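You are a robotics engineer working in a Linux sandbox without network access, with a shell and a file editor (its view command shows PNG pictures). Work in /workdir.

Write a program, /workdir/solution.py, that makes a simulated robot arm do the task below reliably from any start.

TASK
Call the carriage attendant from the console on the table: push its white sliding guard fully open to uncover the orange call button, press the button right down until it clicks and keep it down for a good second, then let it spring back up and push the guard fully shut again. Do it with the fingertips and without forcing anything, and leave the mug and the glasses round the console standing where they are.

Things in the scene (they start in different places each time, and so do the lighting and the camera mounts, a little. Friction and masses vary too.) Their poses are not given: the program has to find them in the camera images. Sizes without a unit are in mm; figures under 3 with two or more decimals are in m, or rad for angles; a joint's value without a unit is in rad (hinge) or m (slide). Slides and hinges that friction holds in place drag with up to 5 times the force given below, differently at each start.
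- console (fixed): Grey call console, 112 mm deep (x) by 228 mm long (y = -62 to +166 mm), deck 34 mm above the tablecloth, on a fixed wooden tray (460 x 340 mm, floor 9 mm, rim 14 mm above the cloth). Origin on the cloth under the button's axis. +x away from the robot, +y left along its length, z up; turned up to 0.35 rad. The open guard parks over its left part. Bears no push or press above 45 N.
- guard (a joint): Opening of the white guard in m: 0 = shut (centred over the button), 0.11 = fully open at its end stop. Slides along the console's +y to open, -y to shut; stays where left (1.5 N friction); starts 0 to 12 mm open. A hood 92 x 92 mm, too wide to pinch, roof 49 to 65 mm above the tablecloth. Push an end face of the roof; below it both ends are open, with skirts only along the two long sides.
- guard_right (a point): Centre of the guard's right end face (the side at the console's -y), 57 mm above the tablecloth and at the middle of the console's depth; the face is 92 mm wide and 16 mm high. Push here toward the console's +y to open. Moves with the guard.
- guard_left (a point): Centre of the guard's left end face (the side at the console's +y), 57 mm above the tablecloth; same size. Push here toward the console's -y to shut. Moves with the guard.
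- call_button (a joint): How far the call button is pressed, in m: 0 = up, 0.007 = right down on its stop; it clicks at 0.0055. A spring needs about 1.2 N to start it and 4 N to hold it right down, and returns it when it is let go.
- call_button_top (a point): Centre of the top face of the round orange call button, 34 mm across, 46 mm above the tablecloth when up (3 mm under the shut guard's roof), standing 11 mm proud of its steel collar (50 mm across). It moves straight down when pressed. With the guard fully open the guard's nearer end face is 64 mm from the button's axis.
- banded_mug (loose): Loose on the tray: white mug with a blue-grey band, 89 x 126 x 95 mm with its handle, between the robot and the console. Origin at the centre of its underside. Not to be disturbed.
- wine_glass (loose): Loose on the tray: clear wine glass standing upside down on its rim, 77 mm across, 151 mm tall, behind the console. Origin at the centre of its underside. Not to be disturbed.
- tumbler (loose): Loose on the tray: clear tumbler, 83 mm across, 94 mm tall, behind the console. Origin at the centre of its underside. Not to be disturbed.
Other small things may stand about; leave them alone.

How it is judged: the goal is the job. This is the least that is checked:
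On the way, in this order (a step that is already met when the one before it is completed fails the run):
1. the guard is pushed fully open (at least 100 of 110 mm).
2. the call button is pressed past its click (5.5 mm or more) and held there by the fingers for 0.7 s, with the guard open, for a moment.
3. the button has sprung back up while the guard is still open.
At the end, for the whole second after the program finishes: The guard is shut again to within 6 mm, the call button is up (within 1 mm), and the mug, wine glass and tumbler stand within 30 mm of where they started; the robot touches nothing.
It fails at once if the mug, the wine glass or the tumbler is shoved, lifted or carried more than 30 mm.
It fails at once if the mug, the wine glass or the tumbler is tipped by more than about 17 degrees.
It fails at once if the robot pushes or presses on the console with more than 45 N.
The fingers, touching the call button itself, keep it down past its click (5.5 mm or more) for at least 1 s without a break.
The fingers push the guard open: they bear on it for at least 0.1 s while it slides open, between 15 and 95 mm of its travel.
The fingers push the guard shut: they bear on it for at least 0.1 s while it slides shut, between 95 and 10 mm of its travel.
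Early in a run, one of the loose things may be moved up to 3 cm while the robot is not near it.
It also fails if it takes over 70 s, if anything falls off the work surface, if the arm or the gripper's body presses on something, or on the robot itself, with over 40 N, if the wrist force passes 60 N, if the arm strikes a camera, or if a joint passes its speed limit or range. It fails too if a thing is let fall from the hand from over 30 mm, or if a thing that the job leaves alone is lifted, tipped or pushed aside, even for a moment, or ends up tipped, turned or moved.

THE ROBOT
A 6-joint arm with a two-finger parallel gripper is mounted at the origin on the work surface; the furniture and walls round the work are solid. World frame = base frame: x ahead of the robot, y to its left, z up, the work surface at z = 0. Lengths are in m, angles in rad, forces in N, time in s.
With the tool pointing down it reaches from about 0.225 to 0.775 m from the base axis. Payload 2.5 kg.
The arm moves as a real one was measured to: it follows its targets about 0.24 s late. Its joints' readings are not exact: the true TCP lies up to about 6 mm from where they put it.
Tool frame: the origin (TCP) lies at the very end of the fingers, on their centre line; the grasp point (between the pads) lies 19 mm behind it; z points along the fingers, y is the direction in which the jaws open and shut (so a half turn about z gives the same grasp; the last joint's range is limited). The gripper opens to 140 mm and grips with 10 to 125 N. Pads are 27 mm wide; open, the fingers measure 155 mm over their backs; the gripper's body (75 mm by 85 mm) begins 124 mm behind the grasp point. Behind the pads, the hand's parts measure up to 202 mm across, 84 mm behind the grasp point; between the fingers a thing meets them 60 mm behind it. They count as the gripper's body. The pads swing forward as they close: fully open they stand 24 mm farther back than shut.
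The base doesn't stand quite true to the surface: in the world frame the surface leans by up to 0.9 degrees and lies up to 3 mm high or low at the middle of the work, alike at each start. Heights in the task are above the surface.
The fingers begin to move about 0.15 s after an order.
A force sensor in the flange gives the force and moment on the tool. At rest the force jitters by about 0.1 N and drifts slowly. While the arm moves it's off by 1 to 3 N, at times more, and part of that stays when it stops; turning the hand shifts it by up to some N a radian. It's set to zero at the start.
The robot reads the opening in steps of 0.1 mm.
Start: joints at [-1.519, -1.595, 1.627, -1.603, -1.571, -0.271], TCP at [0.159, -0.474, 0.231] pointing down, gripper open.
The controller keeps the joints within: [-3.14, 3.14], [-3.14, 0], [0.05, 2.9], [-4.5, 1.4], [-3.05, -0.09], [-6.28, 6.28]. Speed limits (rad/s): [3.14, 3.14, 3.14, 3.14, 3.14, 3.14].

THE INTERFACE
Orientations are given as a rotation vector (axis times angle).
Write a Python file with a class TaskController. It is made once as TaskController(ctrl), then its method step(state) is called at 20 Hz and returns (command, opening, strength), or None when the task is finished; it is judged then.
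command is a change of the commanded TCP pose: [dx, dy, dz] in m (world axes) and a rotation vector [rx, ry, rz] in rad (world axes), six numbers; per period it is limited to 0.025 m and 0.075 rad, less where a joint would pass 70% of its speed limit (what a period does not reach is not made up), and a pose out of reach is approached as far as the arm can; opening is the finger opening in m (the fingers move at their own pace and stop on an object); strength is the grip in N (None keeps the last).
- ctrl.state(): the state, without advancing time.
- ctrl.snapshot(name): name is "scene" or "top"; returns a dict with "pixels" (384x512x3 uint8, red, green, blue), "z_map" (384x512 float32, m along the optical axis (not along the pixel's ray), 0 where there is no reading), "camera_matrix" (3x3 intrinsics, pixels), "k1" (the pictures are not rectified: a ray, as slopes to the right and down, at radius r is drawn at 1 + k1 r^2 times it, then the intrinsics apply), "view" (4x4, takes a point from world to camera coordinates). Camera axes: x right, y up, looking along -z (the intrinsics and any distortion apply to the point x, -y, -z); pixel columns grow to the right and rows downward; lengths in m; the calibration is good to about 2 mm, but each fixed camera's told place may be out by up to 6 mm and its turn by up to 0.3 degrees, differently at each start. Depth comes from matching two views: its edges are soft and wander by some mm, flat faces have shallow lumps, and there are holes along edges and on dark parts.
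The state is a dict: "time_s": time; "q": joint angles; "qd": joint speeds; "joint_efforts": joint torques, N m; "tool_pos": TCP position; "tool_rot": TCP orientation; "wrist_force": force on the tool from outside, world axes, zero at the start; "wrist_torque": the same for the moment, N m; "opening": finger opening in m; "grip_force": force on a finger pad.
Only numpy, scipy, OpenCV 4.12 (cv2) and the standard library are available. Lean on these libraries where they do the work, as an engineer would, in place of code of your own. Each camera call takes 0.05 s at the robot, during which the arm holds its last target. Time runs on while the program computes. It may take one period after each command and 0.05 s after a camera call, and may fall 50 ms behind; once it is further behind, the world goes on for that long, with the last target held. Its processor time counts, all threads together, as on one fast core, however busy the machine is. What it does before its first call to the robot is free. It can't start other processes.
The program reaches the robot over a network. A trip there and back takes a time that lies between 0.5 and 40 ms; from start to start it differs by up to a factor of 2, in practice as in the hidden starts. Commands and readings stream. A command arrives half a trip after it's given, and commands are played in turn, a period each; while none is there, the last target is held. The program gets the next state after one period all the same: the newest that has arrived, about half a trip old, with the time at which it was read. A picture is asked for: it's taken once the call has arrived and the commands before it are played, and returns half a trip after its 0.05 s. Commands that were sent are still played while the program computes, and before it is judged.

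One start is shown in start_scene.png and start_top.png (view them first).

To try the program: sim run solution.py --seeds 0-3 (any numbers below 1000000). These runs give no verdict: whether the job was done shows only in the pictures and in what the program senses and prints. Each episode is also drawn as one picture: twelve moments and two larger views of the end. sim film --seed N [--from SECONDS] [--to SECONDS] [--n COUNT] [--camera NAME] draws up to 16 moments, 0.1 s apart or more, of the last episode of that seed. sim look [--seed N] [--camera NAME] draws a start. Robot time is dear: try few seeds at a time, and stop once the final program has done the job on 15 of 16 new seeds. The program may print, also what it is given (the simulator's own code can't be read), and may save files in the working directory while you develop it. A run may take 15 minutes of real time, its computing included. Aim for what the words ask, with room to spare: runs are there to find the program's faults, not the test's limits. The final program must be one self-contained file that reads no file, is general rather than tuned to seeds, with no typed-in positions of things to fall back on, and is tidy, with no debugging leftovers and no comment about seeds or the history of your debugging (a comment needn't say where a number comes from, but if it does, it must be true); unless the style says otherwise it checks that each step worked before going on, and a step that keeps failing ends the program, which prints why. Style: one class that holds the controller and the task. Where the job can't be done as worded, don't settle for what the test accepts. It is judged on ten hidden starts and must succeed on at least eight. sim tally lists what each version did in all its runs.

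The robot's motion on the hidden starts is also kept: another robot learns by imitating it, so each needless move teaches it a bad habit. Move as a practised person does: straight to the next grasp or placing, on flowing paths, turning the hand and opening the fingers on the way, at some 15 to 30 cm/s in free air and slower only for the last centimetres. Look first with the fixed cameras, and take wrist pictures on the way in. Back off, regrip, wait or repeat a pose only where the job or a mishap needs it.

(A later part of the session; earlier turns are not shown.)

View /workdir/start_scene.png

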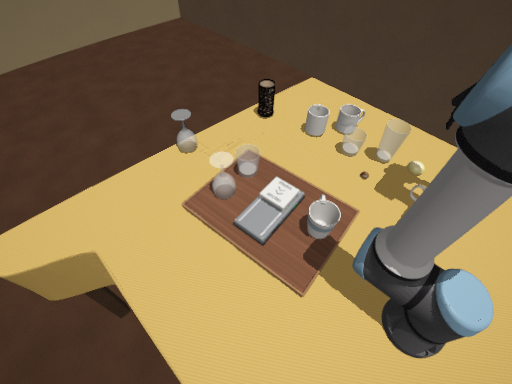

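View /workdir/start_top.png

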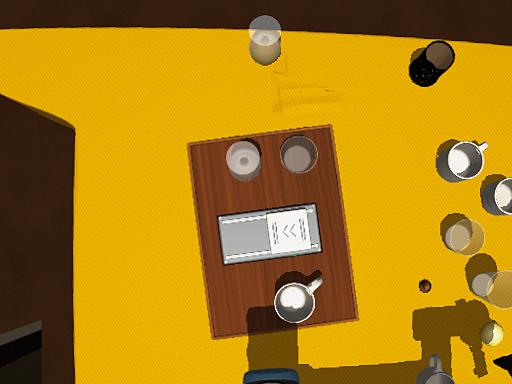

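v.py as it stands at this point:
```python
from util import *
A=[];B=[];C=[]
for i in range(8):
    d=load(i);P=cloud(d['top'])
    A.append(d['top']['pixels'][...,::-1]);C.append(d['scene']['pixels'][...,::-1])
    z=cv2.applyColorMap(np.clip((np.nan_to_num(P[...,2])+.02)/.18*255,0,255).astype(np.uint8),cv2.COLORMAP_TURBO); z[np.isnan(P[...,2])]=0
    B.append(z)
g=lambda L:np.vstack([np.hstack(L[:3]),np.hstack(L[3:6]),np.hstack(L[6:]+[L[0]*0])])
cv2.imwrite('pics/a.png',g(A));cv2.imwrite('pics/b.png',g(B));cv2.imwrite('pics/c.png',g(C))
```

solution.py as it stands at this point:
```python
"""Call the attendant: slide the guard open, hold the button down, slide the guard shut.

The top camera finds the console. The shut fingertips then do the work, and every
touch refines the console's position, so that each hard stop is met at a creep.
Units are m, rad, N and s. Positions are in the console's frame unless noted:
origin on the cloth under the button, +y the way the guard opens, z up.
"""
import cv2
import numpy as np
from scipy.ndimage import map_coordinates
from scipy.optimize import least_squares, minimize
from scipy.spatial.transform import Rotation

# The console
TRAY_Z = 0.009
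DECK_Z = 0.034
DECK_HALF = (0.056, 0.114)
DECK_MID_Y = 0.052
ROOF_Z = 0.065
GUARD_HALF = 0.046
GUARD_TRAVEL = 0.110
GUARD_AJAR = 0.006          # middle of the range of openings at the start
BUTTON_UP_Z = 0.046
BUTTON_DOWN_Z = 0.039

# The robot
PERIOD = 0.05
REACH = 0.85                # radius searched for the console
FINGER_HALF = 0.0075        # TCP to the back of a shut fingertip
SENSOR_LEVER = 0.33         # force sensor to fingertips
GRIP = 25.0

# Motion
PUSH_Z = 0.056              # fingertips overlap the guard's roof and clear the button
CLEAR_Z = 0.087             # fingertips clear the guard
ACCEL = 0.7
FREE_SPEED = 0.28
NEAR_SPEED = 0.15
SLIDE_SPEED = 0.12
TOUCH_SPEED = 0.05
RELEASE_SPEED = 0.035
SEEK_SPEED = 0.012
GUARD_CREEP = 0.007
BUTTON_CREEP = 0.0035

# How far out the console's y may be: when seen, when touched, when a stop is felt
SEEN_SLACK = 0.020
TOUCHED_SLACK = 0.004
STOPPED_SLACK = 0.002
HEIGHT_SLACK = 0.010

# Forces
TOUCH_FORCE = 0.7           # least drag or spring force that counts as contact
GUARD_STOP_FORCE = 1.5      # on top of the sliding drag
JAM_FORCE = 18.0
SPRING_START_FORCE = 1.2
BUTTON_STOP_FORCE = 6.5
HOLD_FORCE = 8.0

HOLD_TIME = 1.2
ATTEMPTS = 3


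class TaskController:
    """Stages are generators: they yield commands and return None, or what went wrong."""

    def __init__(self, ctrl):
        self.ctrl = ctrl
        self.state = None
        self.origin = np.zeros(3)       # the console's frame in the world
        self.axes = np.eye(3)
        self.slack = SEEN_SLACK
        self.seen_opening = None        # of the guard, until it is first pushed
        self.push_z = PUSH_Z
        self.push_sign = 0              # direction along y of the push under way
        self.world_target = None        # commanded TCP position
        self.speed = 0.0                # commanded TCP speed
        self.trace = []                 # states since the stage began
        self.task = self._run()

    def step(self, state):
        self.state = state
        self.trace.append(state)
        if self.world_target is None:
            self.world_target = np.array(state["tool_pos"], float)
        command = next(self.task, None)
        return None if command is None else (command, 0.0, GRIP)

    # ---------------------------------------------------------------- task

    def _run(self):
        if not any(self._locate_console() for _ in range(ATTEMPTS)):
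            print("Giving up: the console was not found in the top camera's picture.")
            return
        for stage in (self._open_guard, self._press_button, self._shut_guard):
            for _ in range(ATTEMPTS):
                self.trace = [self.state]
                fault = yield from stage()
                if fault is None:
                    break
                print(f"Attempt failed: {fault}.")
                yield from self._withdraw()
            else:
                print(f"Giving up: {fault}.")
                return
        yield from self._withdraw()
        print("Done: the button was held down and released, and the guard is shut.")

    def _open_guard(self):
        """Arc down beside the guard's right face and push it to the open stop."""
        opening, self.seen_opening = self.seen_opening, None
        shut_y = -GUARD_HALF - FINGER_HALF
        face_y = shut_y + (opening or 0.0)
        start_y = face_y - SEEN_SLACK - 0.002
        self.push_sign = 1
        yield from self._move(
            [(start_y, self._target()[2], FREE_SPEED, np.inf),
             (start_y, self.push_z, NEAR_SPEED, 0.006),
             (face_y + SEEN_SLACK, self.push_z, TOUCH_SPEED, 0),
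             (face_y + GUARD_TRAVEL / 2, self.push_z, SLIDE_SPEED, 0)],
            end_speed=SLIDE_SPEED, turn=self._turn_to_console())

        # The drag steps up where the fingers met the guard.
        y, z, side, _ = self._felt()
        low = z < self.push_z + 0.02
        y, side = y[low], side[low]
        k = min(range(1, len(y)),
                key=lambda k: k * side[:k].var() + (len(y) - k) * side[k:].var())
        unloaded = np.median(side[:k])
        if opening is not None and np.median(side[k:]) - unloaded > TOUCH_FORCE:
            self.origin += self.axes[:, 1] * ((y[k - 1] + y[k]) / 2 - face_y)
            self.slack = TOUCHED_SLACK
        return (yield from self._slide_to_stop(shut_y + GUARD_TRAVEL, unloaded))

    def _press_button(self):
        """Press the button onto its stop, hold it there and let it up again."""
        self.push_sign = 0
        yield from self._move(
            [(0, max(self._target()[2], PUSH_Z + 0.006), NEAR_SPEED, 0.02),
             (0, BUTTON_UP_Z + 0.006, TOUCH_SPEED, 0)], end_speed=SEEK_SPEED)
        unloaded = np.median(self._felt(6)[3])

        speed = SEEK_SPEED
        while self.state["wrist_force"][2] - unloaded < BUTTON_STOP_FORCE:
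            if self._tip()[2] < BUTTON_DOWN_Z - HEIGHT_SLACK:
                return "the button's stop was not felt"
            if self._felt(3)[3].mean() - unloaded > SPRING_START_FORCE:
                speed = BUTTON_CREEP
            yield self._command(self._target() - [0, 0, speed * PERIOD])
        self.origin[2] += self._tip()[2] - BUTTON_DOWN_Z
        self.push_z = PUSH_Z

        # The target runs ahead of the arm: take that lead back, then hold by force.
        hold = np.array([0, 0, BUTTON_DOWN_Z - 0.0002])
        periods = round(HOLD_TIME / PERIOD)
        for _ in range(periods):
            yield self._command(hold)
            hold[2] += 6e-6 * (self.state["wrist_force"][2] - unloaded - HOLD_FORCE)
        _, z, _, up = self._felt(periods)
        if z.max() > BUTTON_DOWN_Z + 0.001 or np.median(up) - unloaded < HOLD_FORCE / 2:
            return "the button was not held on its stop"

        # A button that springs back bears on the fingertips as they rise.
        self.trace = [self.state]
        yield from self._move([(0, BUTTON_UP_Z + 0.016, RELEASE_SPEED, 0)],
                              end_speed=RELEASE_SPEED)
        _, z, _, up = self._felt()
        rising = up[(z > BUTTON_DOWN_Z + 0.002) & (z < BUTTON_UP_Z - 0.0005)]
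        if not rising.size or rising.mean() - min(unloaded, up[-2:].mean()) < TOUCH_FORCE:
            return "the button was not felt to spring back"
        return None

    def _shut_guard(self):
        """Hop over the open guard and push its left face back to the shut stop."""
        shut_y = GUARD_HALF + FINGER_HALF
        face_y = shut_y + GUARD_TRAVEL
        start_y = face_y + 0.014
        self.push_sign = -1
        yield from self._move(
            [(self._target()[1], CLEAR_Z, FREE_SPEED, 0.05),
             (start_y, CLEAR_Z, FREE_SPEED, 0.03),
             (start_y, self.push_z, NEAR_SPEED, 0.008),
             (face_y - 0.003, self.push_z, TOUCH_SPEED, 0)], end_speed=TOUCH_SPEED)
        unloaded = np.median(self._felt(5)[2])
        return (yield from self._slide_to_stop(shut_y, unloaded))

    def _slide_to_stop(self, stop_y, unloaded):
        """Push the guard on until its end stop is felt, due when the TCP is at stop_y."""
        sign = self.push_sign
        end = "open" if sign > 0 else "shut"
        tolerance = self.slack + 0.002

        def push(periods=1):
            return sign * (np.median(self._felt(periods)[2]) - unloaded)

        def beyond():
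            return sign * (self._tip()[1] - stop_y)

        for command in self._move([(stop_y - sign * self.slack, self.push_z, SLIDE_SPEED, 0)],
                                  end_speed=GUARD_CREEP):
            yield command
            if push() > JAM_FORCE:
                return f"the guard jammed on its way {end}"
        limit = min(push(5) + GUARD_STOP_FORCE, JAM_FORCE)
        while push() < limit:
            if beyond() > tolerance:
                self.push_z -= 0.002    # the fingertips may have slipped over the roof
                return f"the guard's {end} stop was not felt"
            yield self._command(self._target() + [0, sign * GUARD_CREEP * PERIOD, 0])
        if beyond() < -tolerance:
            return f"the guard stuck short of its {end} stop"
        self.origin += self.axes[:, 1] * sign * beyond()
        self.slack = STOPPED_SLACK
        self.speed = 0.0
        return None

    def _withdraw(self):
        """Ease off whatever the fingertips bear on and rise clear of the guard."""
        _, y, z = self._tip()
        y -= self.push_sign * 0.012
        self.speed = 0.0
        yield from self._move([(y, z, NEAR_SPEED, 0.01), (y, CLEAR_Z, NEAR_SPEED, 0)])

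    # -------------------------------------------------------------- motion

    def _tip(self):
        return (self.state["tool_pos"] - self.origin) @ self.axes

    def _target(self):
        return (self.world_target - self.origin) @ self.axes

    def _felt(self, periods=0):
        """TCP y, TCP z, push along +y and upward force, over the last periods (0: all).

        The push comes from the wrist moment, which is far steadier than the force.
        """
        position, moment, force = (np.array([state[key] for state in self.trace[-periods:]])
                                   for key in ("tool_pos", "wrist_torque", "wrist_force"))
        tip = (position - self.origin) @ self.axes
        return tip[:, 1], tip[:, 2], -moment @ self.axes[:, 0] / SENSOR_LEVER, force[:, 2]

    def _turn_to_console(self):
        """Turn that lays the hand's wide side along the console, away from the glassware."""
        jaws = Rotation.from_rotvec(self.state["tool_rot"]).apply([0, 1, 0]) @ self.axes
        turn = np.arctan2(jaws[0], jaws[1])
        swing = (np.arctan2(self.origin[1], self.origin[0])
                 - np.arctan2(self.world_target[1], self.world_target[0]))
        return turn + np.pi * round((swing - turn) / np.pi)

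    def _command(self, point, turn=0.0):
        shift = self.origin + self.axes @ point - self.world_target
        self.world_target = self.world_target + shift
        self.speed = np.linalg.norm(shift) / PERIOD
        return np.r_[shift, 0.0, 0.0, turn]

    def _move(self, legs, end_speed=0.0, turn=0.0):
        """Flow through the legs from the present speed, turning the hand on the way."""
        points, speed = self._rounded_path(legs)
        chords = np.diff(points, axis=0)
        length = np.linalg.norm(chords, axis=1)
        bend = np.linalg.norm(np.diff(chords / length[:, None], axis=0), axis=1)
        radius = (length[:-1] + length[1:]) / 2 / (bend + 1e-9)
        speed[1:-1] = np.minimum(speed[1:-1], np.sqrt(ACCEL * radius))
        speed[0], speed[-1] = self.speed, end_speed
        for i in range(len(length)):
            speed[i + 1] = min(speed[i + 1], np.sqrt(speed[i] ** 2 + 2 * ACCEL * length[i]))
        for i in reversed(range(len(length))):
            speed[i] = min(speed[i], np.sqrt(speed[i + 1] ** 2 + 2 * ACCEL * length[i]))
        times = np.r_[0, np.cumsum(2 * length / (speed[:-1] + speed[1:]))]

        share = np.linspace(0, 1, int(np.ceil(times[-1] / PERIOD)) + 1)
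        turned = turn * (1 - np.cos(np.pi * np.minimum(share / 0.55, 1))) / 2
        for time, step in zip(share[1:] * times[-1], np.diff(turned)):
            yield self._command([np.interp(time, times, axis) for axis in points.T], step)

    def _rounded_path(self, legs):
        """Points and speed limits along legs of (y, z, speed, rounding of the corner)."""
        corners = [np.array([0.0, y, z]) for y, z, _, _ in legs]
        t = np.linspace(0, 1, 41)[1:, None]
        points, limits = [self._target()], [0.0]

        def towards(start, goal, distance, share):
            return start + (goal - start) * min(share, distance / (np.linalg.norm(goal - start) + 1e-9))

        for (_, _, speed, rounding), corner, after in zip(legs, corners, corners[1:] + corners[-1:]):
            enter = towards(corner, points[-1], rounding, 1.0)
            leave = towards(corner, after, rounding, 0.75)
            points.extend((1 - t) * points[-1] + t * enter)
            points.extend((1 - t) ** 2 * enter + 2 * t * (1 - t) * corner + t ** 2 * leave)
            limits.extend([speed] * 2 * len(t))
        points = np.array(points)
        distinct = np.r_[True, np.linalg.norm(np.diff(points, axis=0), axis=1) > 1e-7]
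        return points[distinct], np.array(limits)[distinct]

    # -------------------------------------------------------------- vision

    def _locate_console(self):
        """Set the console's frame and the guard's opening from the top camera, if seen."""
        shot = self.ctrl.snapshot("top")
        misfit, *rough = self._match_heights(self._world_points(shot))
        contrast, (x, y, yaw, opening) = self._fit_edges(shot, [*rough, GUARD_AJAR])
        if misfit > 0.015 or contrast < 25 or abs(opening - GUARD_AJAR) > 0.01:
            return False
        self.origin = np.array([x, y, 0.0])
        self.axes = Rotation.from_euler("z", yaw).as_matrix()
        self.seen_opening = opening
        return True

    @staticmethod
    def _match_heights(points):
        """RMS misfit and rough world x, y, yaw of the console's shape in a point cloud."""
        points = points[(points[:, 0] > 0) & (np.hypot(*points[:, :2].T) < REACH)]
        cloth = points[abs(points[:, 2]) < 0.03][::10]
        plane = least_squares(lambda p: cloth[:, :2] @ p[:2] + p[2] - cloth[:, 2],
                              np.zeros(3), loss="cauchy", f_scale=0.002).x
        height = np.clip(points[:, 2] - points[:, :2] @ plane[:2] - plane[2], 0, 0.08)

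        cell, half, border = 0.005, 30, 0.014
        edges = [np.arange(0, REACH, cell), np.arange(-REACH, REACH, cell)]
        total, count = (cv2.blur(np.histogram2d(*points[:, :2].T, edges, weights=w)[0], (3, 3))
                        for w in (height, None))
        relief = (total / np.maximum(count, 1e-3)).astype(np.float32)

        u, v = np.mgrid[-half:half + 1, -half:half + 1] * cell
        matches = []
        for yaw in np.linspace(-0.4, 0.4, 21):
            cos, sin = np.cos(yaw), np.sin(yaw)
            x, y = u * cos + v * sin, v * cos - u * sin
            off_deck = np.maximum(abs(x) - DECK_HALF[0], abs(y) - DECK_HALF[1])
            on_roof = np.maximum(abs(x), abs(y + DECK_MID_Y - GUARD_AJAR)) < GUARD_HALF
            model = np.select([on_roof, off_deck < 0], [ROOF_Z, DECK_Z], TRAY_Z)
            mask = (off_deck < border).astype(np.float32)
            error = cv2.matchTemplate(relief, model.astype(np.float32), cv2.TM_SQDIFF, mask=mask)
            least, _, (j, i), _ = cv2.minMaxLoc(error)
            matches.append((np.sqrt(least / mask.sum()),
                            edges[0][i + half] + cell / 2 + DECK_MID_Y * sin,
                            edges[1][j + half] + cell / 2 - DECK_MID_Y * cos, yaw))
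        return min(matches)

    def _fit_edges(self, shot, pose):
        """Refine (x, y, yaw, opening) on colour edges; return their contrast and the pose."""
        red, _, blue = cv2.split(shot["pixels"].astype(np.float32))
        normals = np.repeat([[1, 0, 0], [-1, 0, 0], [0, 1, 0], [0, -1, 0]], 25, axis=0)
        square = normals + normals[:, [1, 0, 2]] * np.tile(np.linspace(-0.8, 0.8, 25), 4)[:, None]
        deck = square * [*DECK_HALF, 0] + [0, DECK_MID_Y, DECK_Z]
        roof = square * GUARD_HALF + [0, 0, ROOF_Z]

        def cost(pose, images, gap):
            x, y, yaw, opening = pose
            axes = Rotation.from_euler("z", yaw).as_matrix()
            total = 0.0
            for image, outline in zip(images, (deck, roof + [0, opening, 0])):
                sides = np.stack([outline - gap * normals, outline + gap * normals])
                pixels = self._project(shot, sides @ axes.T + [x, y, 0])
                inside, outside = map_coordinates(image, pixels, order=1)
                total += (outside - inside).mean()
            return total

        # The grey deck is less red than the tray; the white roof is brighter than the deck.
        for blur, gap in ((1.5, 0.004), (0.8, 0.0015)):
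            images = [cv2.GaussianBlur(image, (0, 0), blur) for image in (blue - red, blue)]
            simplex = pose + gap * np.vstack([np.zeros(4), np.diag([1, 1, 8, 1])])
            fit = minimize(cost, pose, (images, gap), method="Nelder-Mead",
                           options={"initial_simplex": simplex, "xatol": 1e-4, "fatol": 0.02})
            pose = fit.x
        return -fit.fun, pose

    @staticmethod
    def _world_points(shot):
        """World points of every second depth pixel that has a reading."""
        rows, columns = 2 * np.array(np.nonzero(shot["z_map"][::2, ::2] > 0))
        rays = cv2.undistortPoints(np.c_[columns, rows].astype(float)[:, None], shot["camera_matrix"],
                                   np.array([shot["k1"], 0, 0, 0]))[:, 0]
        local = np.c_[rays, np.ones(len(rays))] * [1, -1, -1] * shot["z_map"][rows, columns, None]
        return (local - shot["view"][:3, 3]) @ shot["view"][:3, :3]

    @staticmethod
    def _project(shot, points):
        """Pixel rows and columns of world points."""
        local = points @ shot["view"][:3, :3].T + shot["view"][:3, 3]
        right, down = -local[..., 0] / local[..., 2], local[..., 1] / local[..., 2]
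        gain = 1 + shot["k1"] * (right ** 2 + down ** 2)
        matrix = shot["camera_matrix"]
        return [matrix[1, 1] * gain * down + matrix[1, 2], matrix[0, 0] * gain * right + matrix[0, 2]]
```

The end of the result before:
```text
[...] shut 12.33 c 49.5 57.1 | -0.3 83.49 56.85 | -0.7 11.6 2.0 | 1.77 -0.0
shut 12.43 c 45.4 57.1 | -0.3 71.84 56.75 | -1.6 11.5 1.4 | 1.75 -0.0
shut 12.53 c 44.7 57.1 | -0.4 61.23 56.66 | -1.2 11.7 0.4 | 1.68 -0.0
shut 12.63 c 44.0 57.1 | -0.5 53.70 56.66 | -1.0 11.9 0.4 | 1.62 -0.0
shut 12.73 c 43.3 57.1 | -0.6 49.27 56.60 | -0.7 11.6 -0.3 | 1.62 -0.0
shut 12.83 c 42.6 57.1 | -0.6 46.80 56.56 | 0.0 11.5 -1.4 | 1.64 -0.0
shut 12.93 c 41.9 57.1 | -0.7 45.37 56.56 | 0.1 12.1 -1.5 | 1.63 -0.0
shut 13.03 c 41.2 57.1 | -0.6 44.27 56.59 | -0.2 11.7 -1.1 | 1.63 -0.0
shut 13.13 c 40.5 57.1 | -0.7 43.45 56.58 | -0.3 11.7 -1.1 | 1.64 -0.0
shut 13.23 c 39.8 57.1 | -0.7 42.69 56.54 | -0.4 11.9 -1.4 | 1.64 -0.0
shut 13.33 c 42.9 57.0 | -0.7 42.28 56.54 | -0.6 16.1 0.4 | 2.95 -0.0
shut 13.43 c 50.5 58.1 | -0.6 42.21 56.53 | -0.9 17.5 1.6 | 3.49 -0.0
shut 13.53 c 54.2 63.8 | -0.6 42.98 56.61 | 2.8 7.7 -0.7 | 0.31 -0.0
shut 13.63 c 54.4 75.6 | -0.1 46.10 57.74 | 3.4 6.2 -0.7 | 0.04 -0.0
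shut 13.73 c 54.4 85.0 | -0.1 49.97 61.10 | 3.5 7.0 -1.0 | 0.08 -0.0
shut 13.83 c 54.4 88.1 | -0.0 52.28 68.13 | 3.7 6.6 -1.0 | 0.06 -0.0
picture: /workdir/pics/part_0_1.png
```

```bash
cd /workdir; python3 - <<'E'
s=open('solution.py').read()
s=s.replace("BUTTON_DOWN_Z - 0.0002]","BUTTON_DOWN_Z - HOLD_PRELOAD]").replace("6e-6 * (","HOLD_GAIN * (").replace("self.push_z -= 0.002","self.push_z -= 0.003")
s=s.replace("HOLD_TIME = 1.2\n","HOLD_PRELOAD = 0.0004       # depth of the target below the button's stop\nHOLD_GAIN = 6e-6            # target shift per period and newton of force error\nHOLD_TIME = 1.2\n")
s=s.replace("""            return start + (goal - start) * min(share, distance / (np.linalg.norm(goal - start) + 1e-9))
""","""            way = goal - start
            return start + way * min(share, distance / (np.linalg.norm(way) + 1e-9))
""")
open('solution.py','w').write(s)
E
{ cat solution.py tail.py; cat <<'E'
_B2=TaskController
class TaskController(_B2):
    def __init__(s,c): super().__init__(c); s.n=0; s.m=0
    def _open_guard(s):
        s.n+=1; s.push_z=0.070 if s.n==1 else 0.056
        return super()._open_guard()
    def _press_button(s):
        s.m+=1
        if s.m==1: s.origin[2]+=0.025
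        r=yield from super()._press_button()
        if s.m==1: s.origin[2]-=0.025
        return r
E
} > fault.py; sim run fault.py --seeds 4; cat solution.py tail.py > dev.py; sim run dev.py --seeds 5-7
```

```text
seed 4: ran (29.77 s, 0.07 s of it while the program computed)
  peaks (forces smoothed over 0.04 s; joint_speed as a share of its limit): {'wrist_N': 12.77, 'joint_speed': 0.2}
  printed:
    Attempt failed: the guard's open stop was not felt.
    Attempt failed: the button's stop was not felt.
    Done: the button was held down and released, and the guard is shut.
    e56889 contrast 80 pose [ 0.5689 -0.0417 -0.2885  0.0121] | press@16.5 +23.5 | spring -0.3 | press@19.4 -25.0 | press@22.5 +0.6 | spring 2.5 | shut@27.7 -1.2
seed 4 drawn, picture: /workdir/pics/film_15_4.png
1 run
seed 5: ran (15.37 s, 0.07 s of it while the program computed)
  peaks (forces smoothed over 0.04 s; joint_speed as a share of its limit): {'wrist_N': 11.23, 'joint_speed': 0.2}
  printed:
    Done: the button was held down and released, and the guard is shut.
    e56067 contrast 79 pose [ 5.607e-01  3.000e-04 -1.423e-01  4.700e-03] | open@4.1 -2.1 | press@5.6 +1.1 | press@8.1 +1.0 | spring 2.6 | shut@13.3 -0.9
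seed 6: ran (14.97 s, 0.07 s of it while the program computed)
  peaks (forces smoothed over 0.04 s; joint_speed as a share of its limit): {'wrist_N': 13.08, 'joint_speed': 0.19}
  printed:
    Done: the button was held down and released, and the guard is shut.
    e53536 contrast 66 pose [ 0.5354 -0.0709 -0.0792 -0.    ] | open@3.8 +0.3 | press@5.2 -0.3 | press@7.8 +0.3 | spring 2.2 | shut@12.9 -0.6
seed 7: ran (15.51 s, 0.07 s of it while the program computed)
  peaks (forces smoothed over 0.04 s; joint_speed as a share of its limit): {'wrist_N': 12.51, 'joint_speed': 0.21}
  printed:
    Done: the button was held down and released, and the guard is shut.
    e54476 contrast 81 pose [ 0.5448  0.014  -0.1868  0.0119] | open@4.1 -2.2 | press@5.5 +0.7 | press@8.3 +1.0 | spring 2.7 | shut@13.5 -1.0
seed 5 drawn, picture: /workdir/pics/film_18_5.png
seed 6 drawn, picture: /workdir/pics/film_18_6.png
seed 7 drawn, picture: /workdir/pics/film_18_7.png
3 run
```

```bash
cd /workdir; sim run solution.py --seeds 100-115 | tee final.txt | grep -v -e printed -e drawn; python3 - <<'E'
import re,cv2,numpy as np
f=re.findall(r'picture: (\S+)',open('final.txt').read());I=[cv2.imread(x) for x in f];print(f[0])
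rows=[]
for im in I:
    t=lambda k:cv2.resize(im[k//4*225+55:k//4*225+175,k%4*300+90:k%4*300+225],(225,200),interpolation=cv2.INTER_CUBIC)
    rows.append(np.hstack([t(0),t(4),t(6),t(8),t(11),cv2.resize(im[745:1085,180:600],(247,200),interpolation=cv2.INTER_AREA)]))
cv2.imwrite('pics/a.png',np.vstack(rows[:8]));cv2.imwrite('pics/b.png',np.vstack(rows[8:]))
E
sim tally
```

View /workdir/pics/a.png

View /workdir/pics/b.png

```text
seed 100: ran (15.39 s, 0.07 s of it while the program computed)
  peaks (forces smoothed over 0.04 s; joint_speed as a share of its limit): {'wrist_N': 12.81, 'joint_speed': 0.2}
    Done: the button was held down and released, and the guard is shut.
seed 101: ran (15.19 s, 0.07 s of it while the program computed)
  peaks (forces smoothed over 0.04 s; joint_speed as a share of its limit): {'wrist_N': 11.59, 'joint_speed': 0.19}
    Done: the button was held down and released, and the guard is shut.
seed 102: ran (15.04 s, 0.07 s of it while the program computed)
  peaks (forces smoothed over 0.04 s; joint_speed as a share of its limit): {'wrist_N': 13.54, 'joint_speed': 0.21}
    Done: the button was held down and released, and the guard is shut.
seed 103: ran (15.04 s, 0.07 s of it while the program computed)
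  peaks (forces smoothed over 0.04 s; joint_speed as a share of its limit): {'wrist_N': 13.5, 'joint_speed': 0.19}
    Done: the button was held down and released, and the guard is shut.
seed 104: ran (15.5 s, 0.07 s of it while the program computed)
  peaks (forces smoothed over 0.04 s; joint_speed as a share of its limit): {'wrist_N': 15.9, 'joint_speed': 0.2}
    Done: the button was held down and released, and the guard is shut.
seed 105: ran (15.42 s, 0.05 s of it while the program computed)
  peaks (forces smoothed over 0.04 s; joint_speed as a share of its limit): {'wrist_N': 10.86, 'joint_speed': 0.21}
    Done: the button was held down and released, and the guard is shut.
seed 106: ran (15.08 s, 0.06 s of it while the program computed)
  peaks (forces smoothed over 0.04 s; joint_speed as a share of its limit): {'wrist_N': 12.56, 'joint_speed': 0.19}
    Done: the button was held down and released, and the guard is shut.
seed 107: ran (14.99 s, 0.07 s of it while the program computed)
  peaks (forces smoothed over 0.04 s; joint_speed as a share of its limit): {'wrist_N': 11.95, 'joint_speed': 0.19}
    Done: the button was held down and released, and the guard is shut.
seed 108: ran (15.67 s, 0.06 s of it while the program computed)
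  peaks (forces smoothed over 0.04 s; joint_speed as a share of its limit): {'wrist_N': 10.83, 'joint_speed': 0.2}
    Done: the button was held down and released, and the guard is shut.
seed 109: ran (15.85 s, 0.07 s of it while the program computed)
  peaks (forces smoothed over 0.04 s; joint_speed as a share of its limit): {'wrist_N': 15.15, 'joint_speed': 0.2}
    Done: the button was held down and released, and the guard is shut.
seed 110: ran (15.54 s, 0.07 s of it while the program computed)
  peaks (forces smoothed over 0.04 s; joint_speed as a share of its limit): {'wrist_N': 13.75, 'joint_speed': 0.19}
    Done: the button was held down and released, and the guard is shut.
seed 111: ran (14.75 s, 0.07 s of it while the program computed)
  peaks (forces smoothed over 0.04 s; joint_speed as a share of its limit): {'wrist_N': 12.71, 'joint_speed': 0.19}
    Done: the button was held down and released, and the guard is shut.
seed 112: ran (15.08 s, 0.06 s of it while the program computed)
  peaks (forces smoothed over 0.04 s; joint_speed as a share of its limit): {'wrist_N': 15.49, 'joint_speed': 0.21}
    Done: the button was held down and released, and the guard is shut.
seed 113: ran (14.74 s, 0.07 s of it while the program computed)
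  peaks (forces smoothed over 0.04 s; joint_speed as a share of its limit): {'wrist_N': 12.56, 'joint_speed': 0.19}
    Done: the button was held down and released, and the guard is shut.
seed 114: ran (14.95 s, 0.07 s of it while the program computed)
  peaks (forces smoothed over 0.04 s; joint_speed as a share of its limit): {'wrist_N': 13.21, 'joint_speed': 0.19}
    Done: the button was held down and released, and the guard is shut.
seed 115: ran (14.83 s, 0.07 s of it while the program computed)
  peaks (forces smoothed over 0.04 s; joint_speed as a share of its limit): {'wrist_N': 11.38, 'joint_speed': 0.2}
    Done: the button was held down and released, and the guard is shut.
16 run
/workdir/pics/film_34_100.png
version 1, cap.py: 8 runs, on seeds 0-7; peak wrist force 0 N, highest fall 0 mm, largest shift of a thing to be left alone 0 mm
version 2, exp.py: 2 runs, on seeds 0-1; peak wrist force 50 N, highest fall 0 mm, largest shift of a thing to be left alone 0 mm
version 3, dev.py: 4 runs, on seeds 0-3; peak wrist force 14 N, highest fall 0 mm, largest shift of a thing to be left alone 0 mm
version 4, fault.py: 1 runs, on seeds 4; peak wrist force 13 N, highest fall 0 mm, largest shift of a thing to be left alone 0 mm
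version 5, dev.py: 3 runs, on seeds 5-7; peak wrist force 13 N, highest fall 0 mm, largest shift of a thing to be left alone 0 mm
version 6, solution.py as it stands: 16 runs, on seeds 100-115; peak wrist force 16 N, highest fall 0 mm, largest shift of a thing to be left alone 0 mm
```

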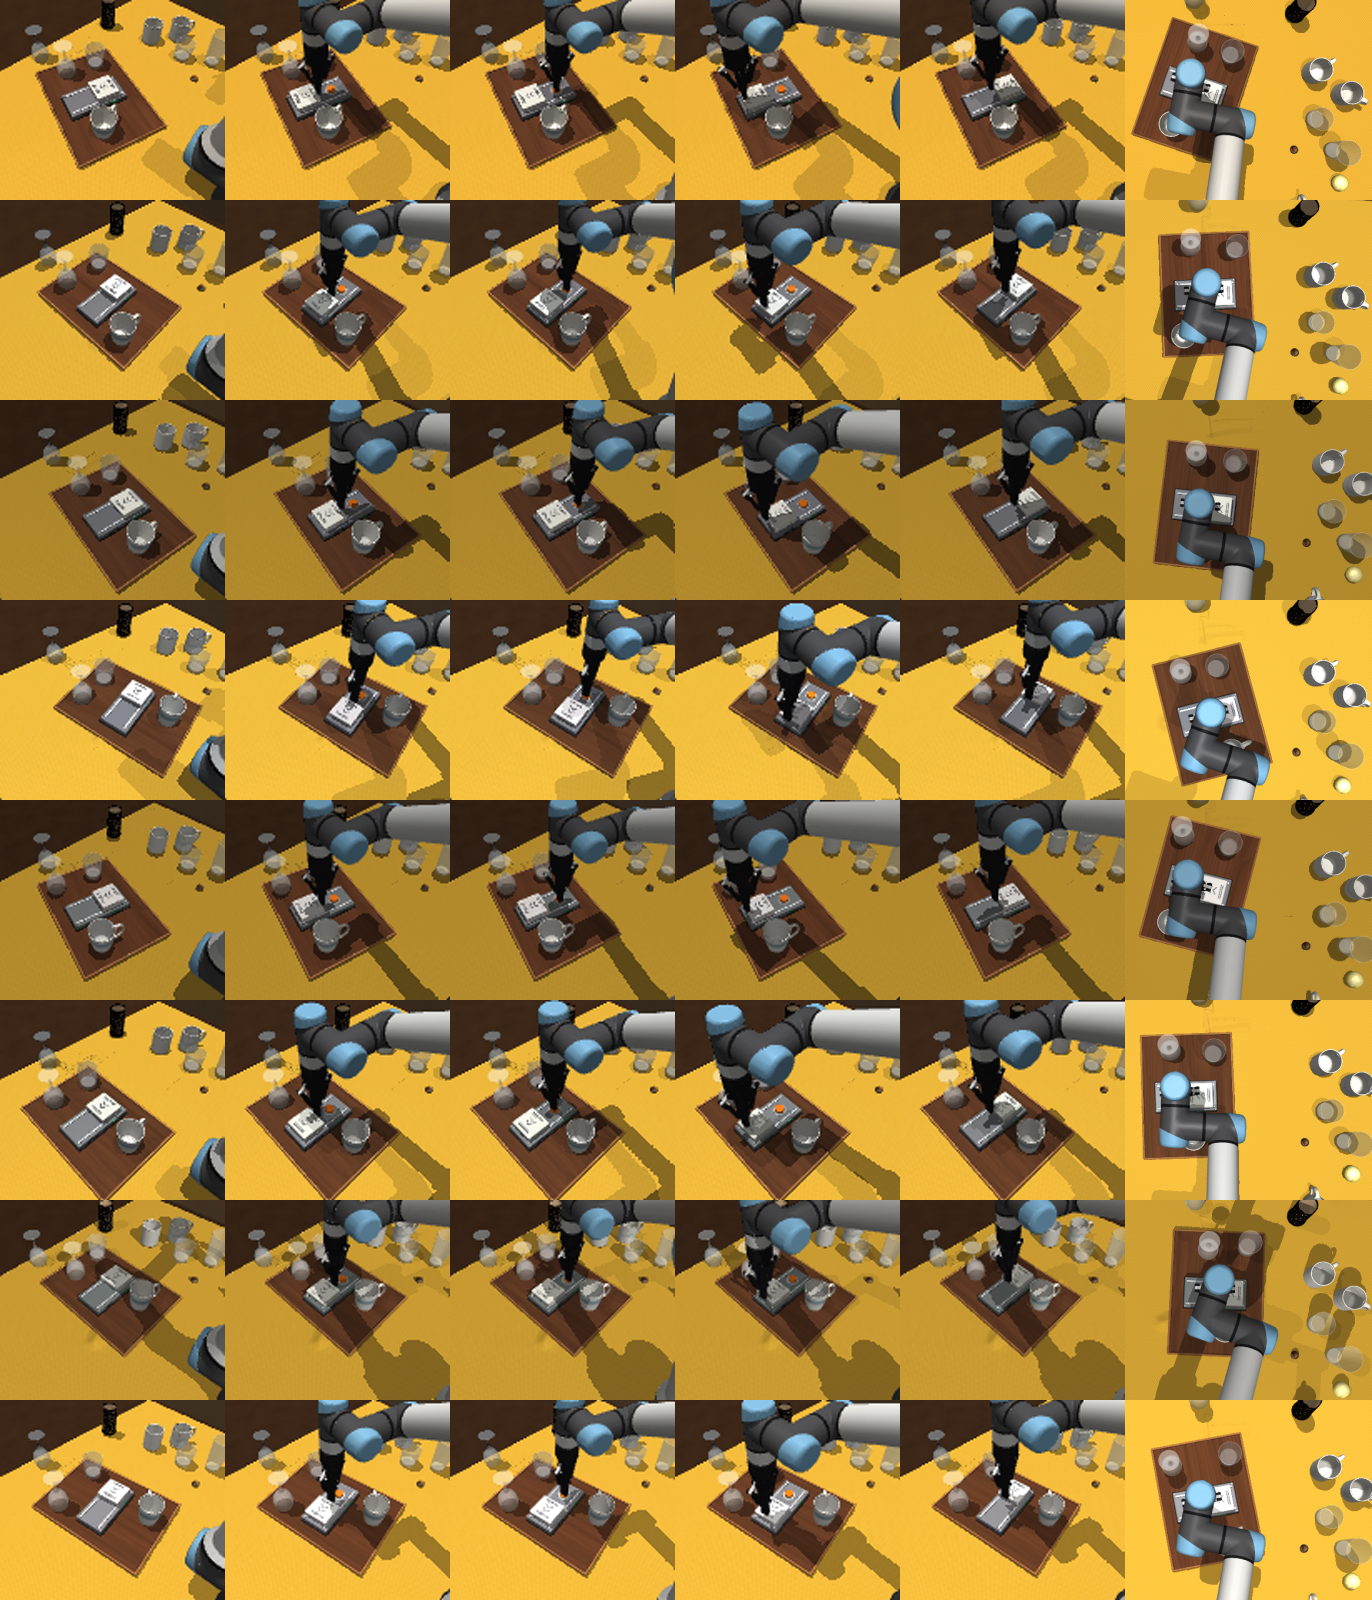

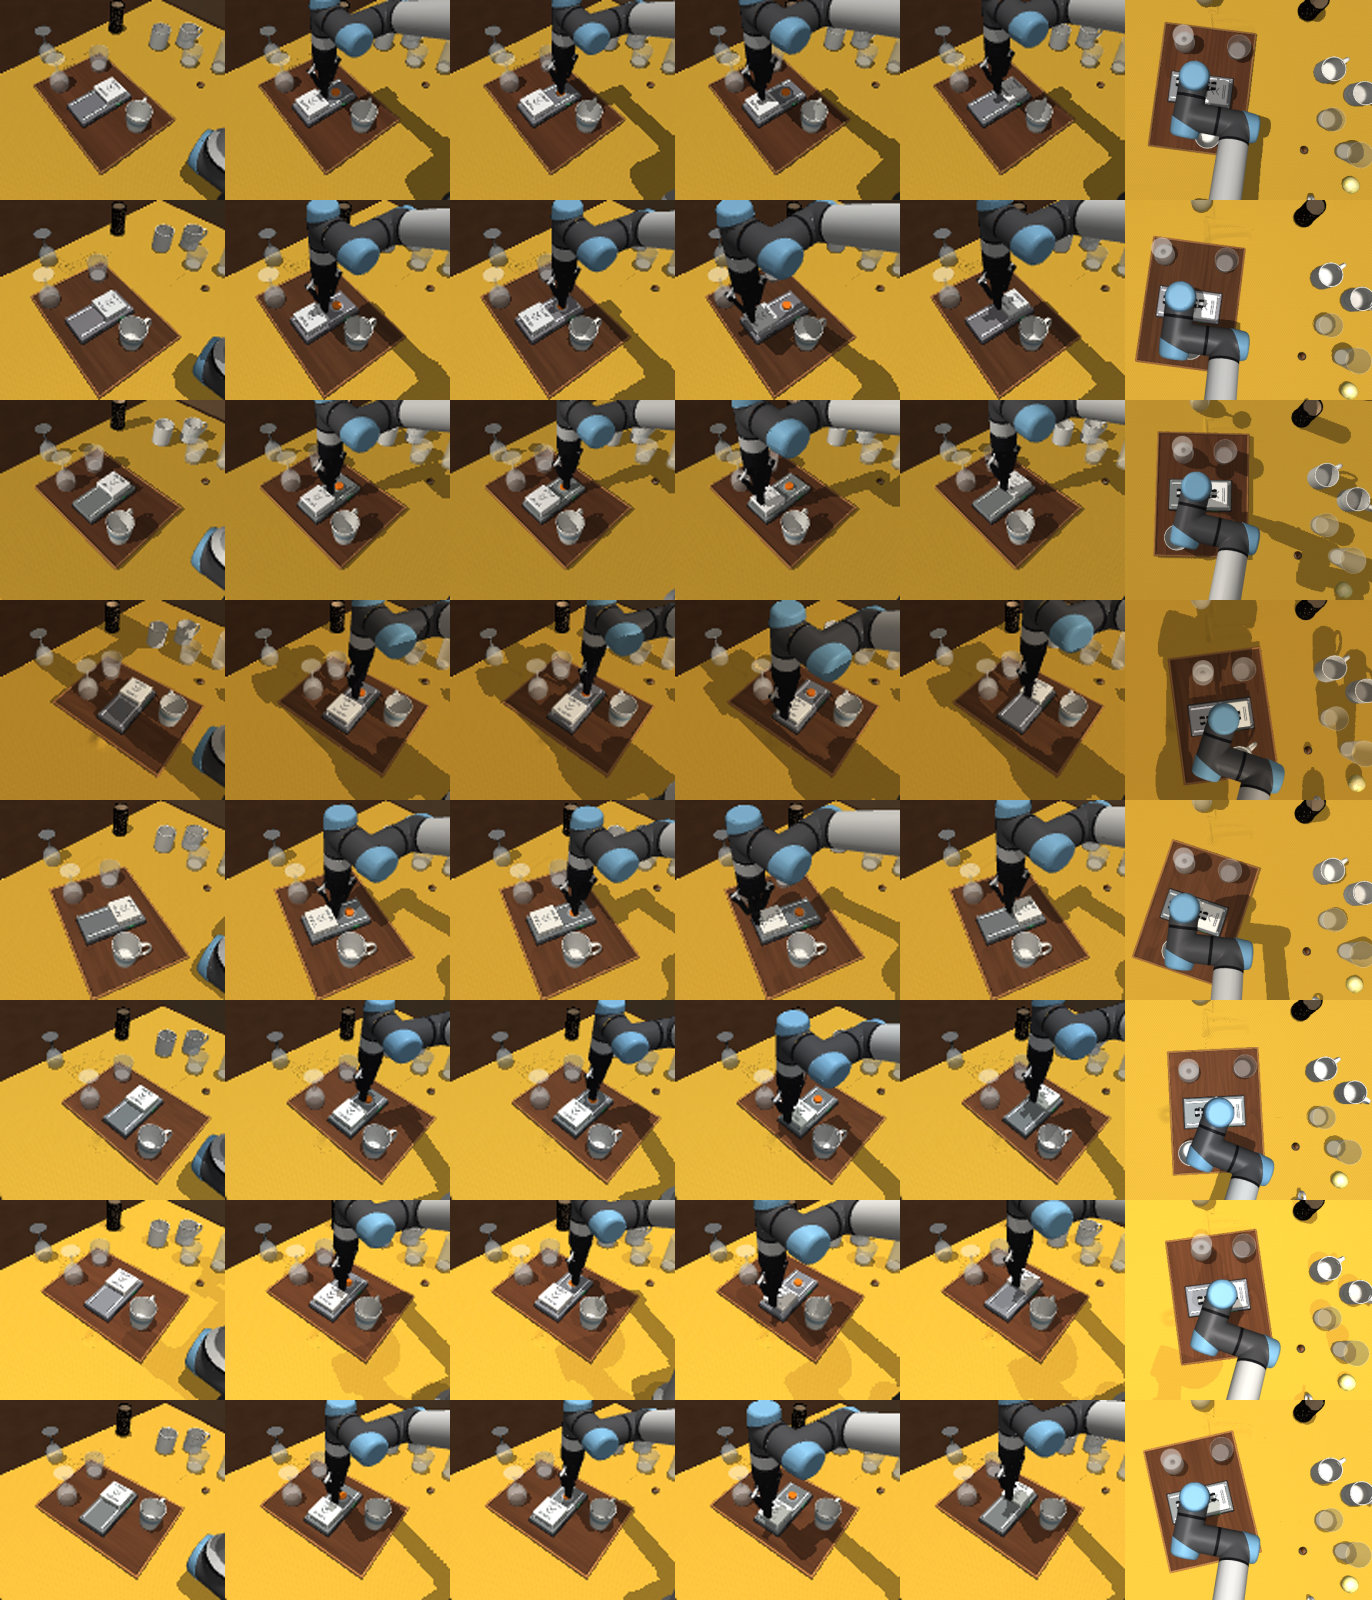

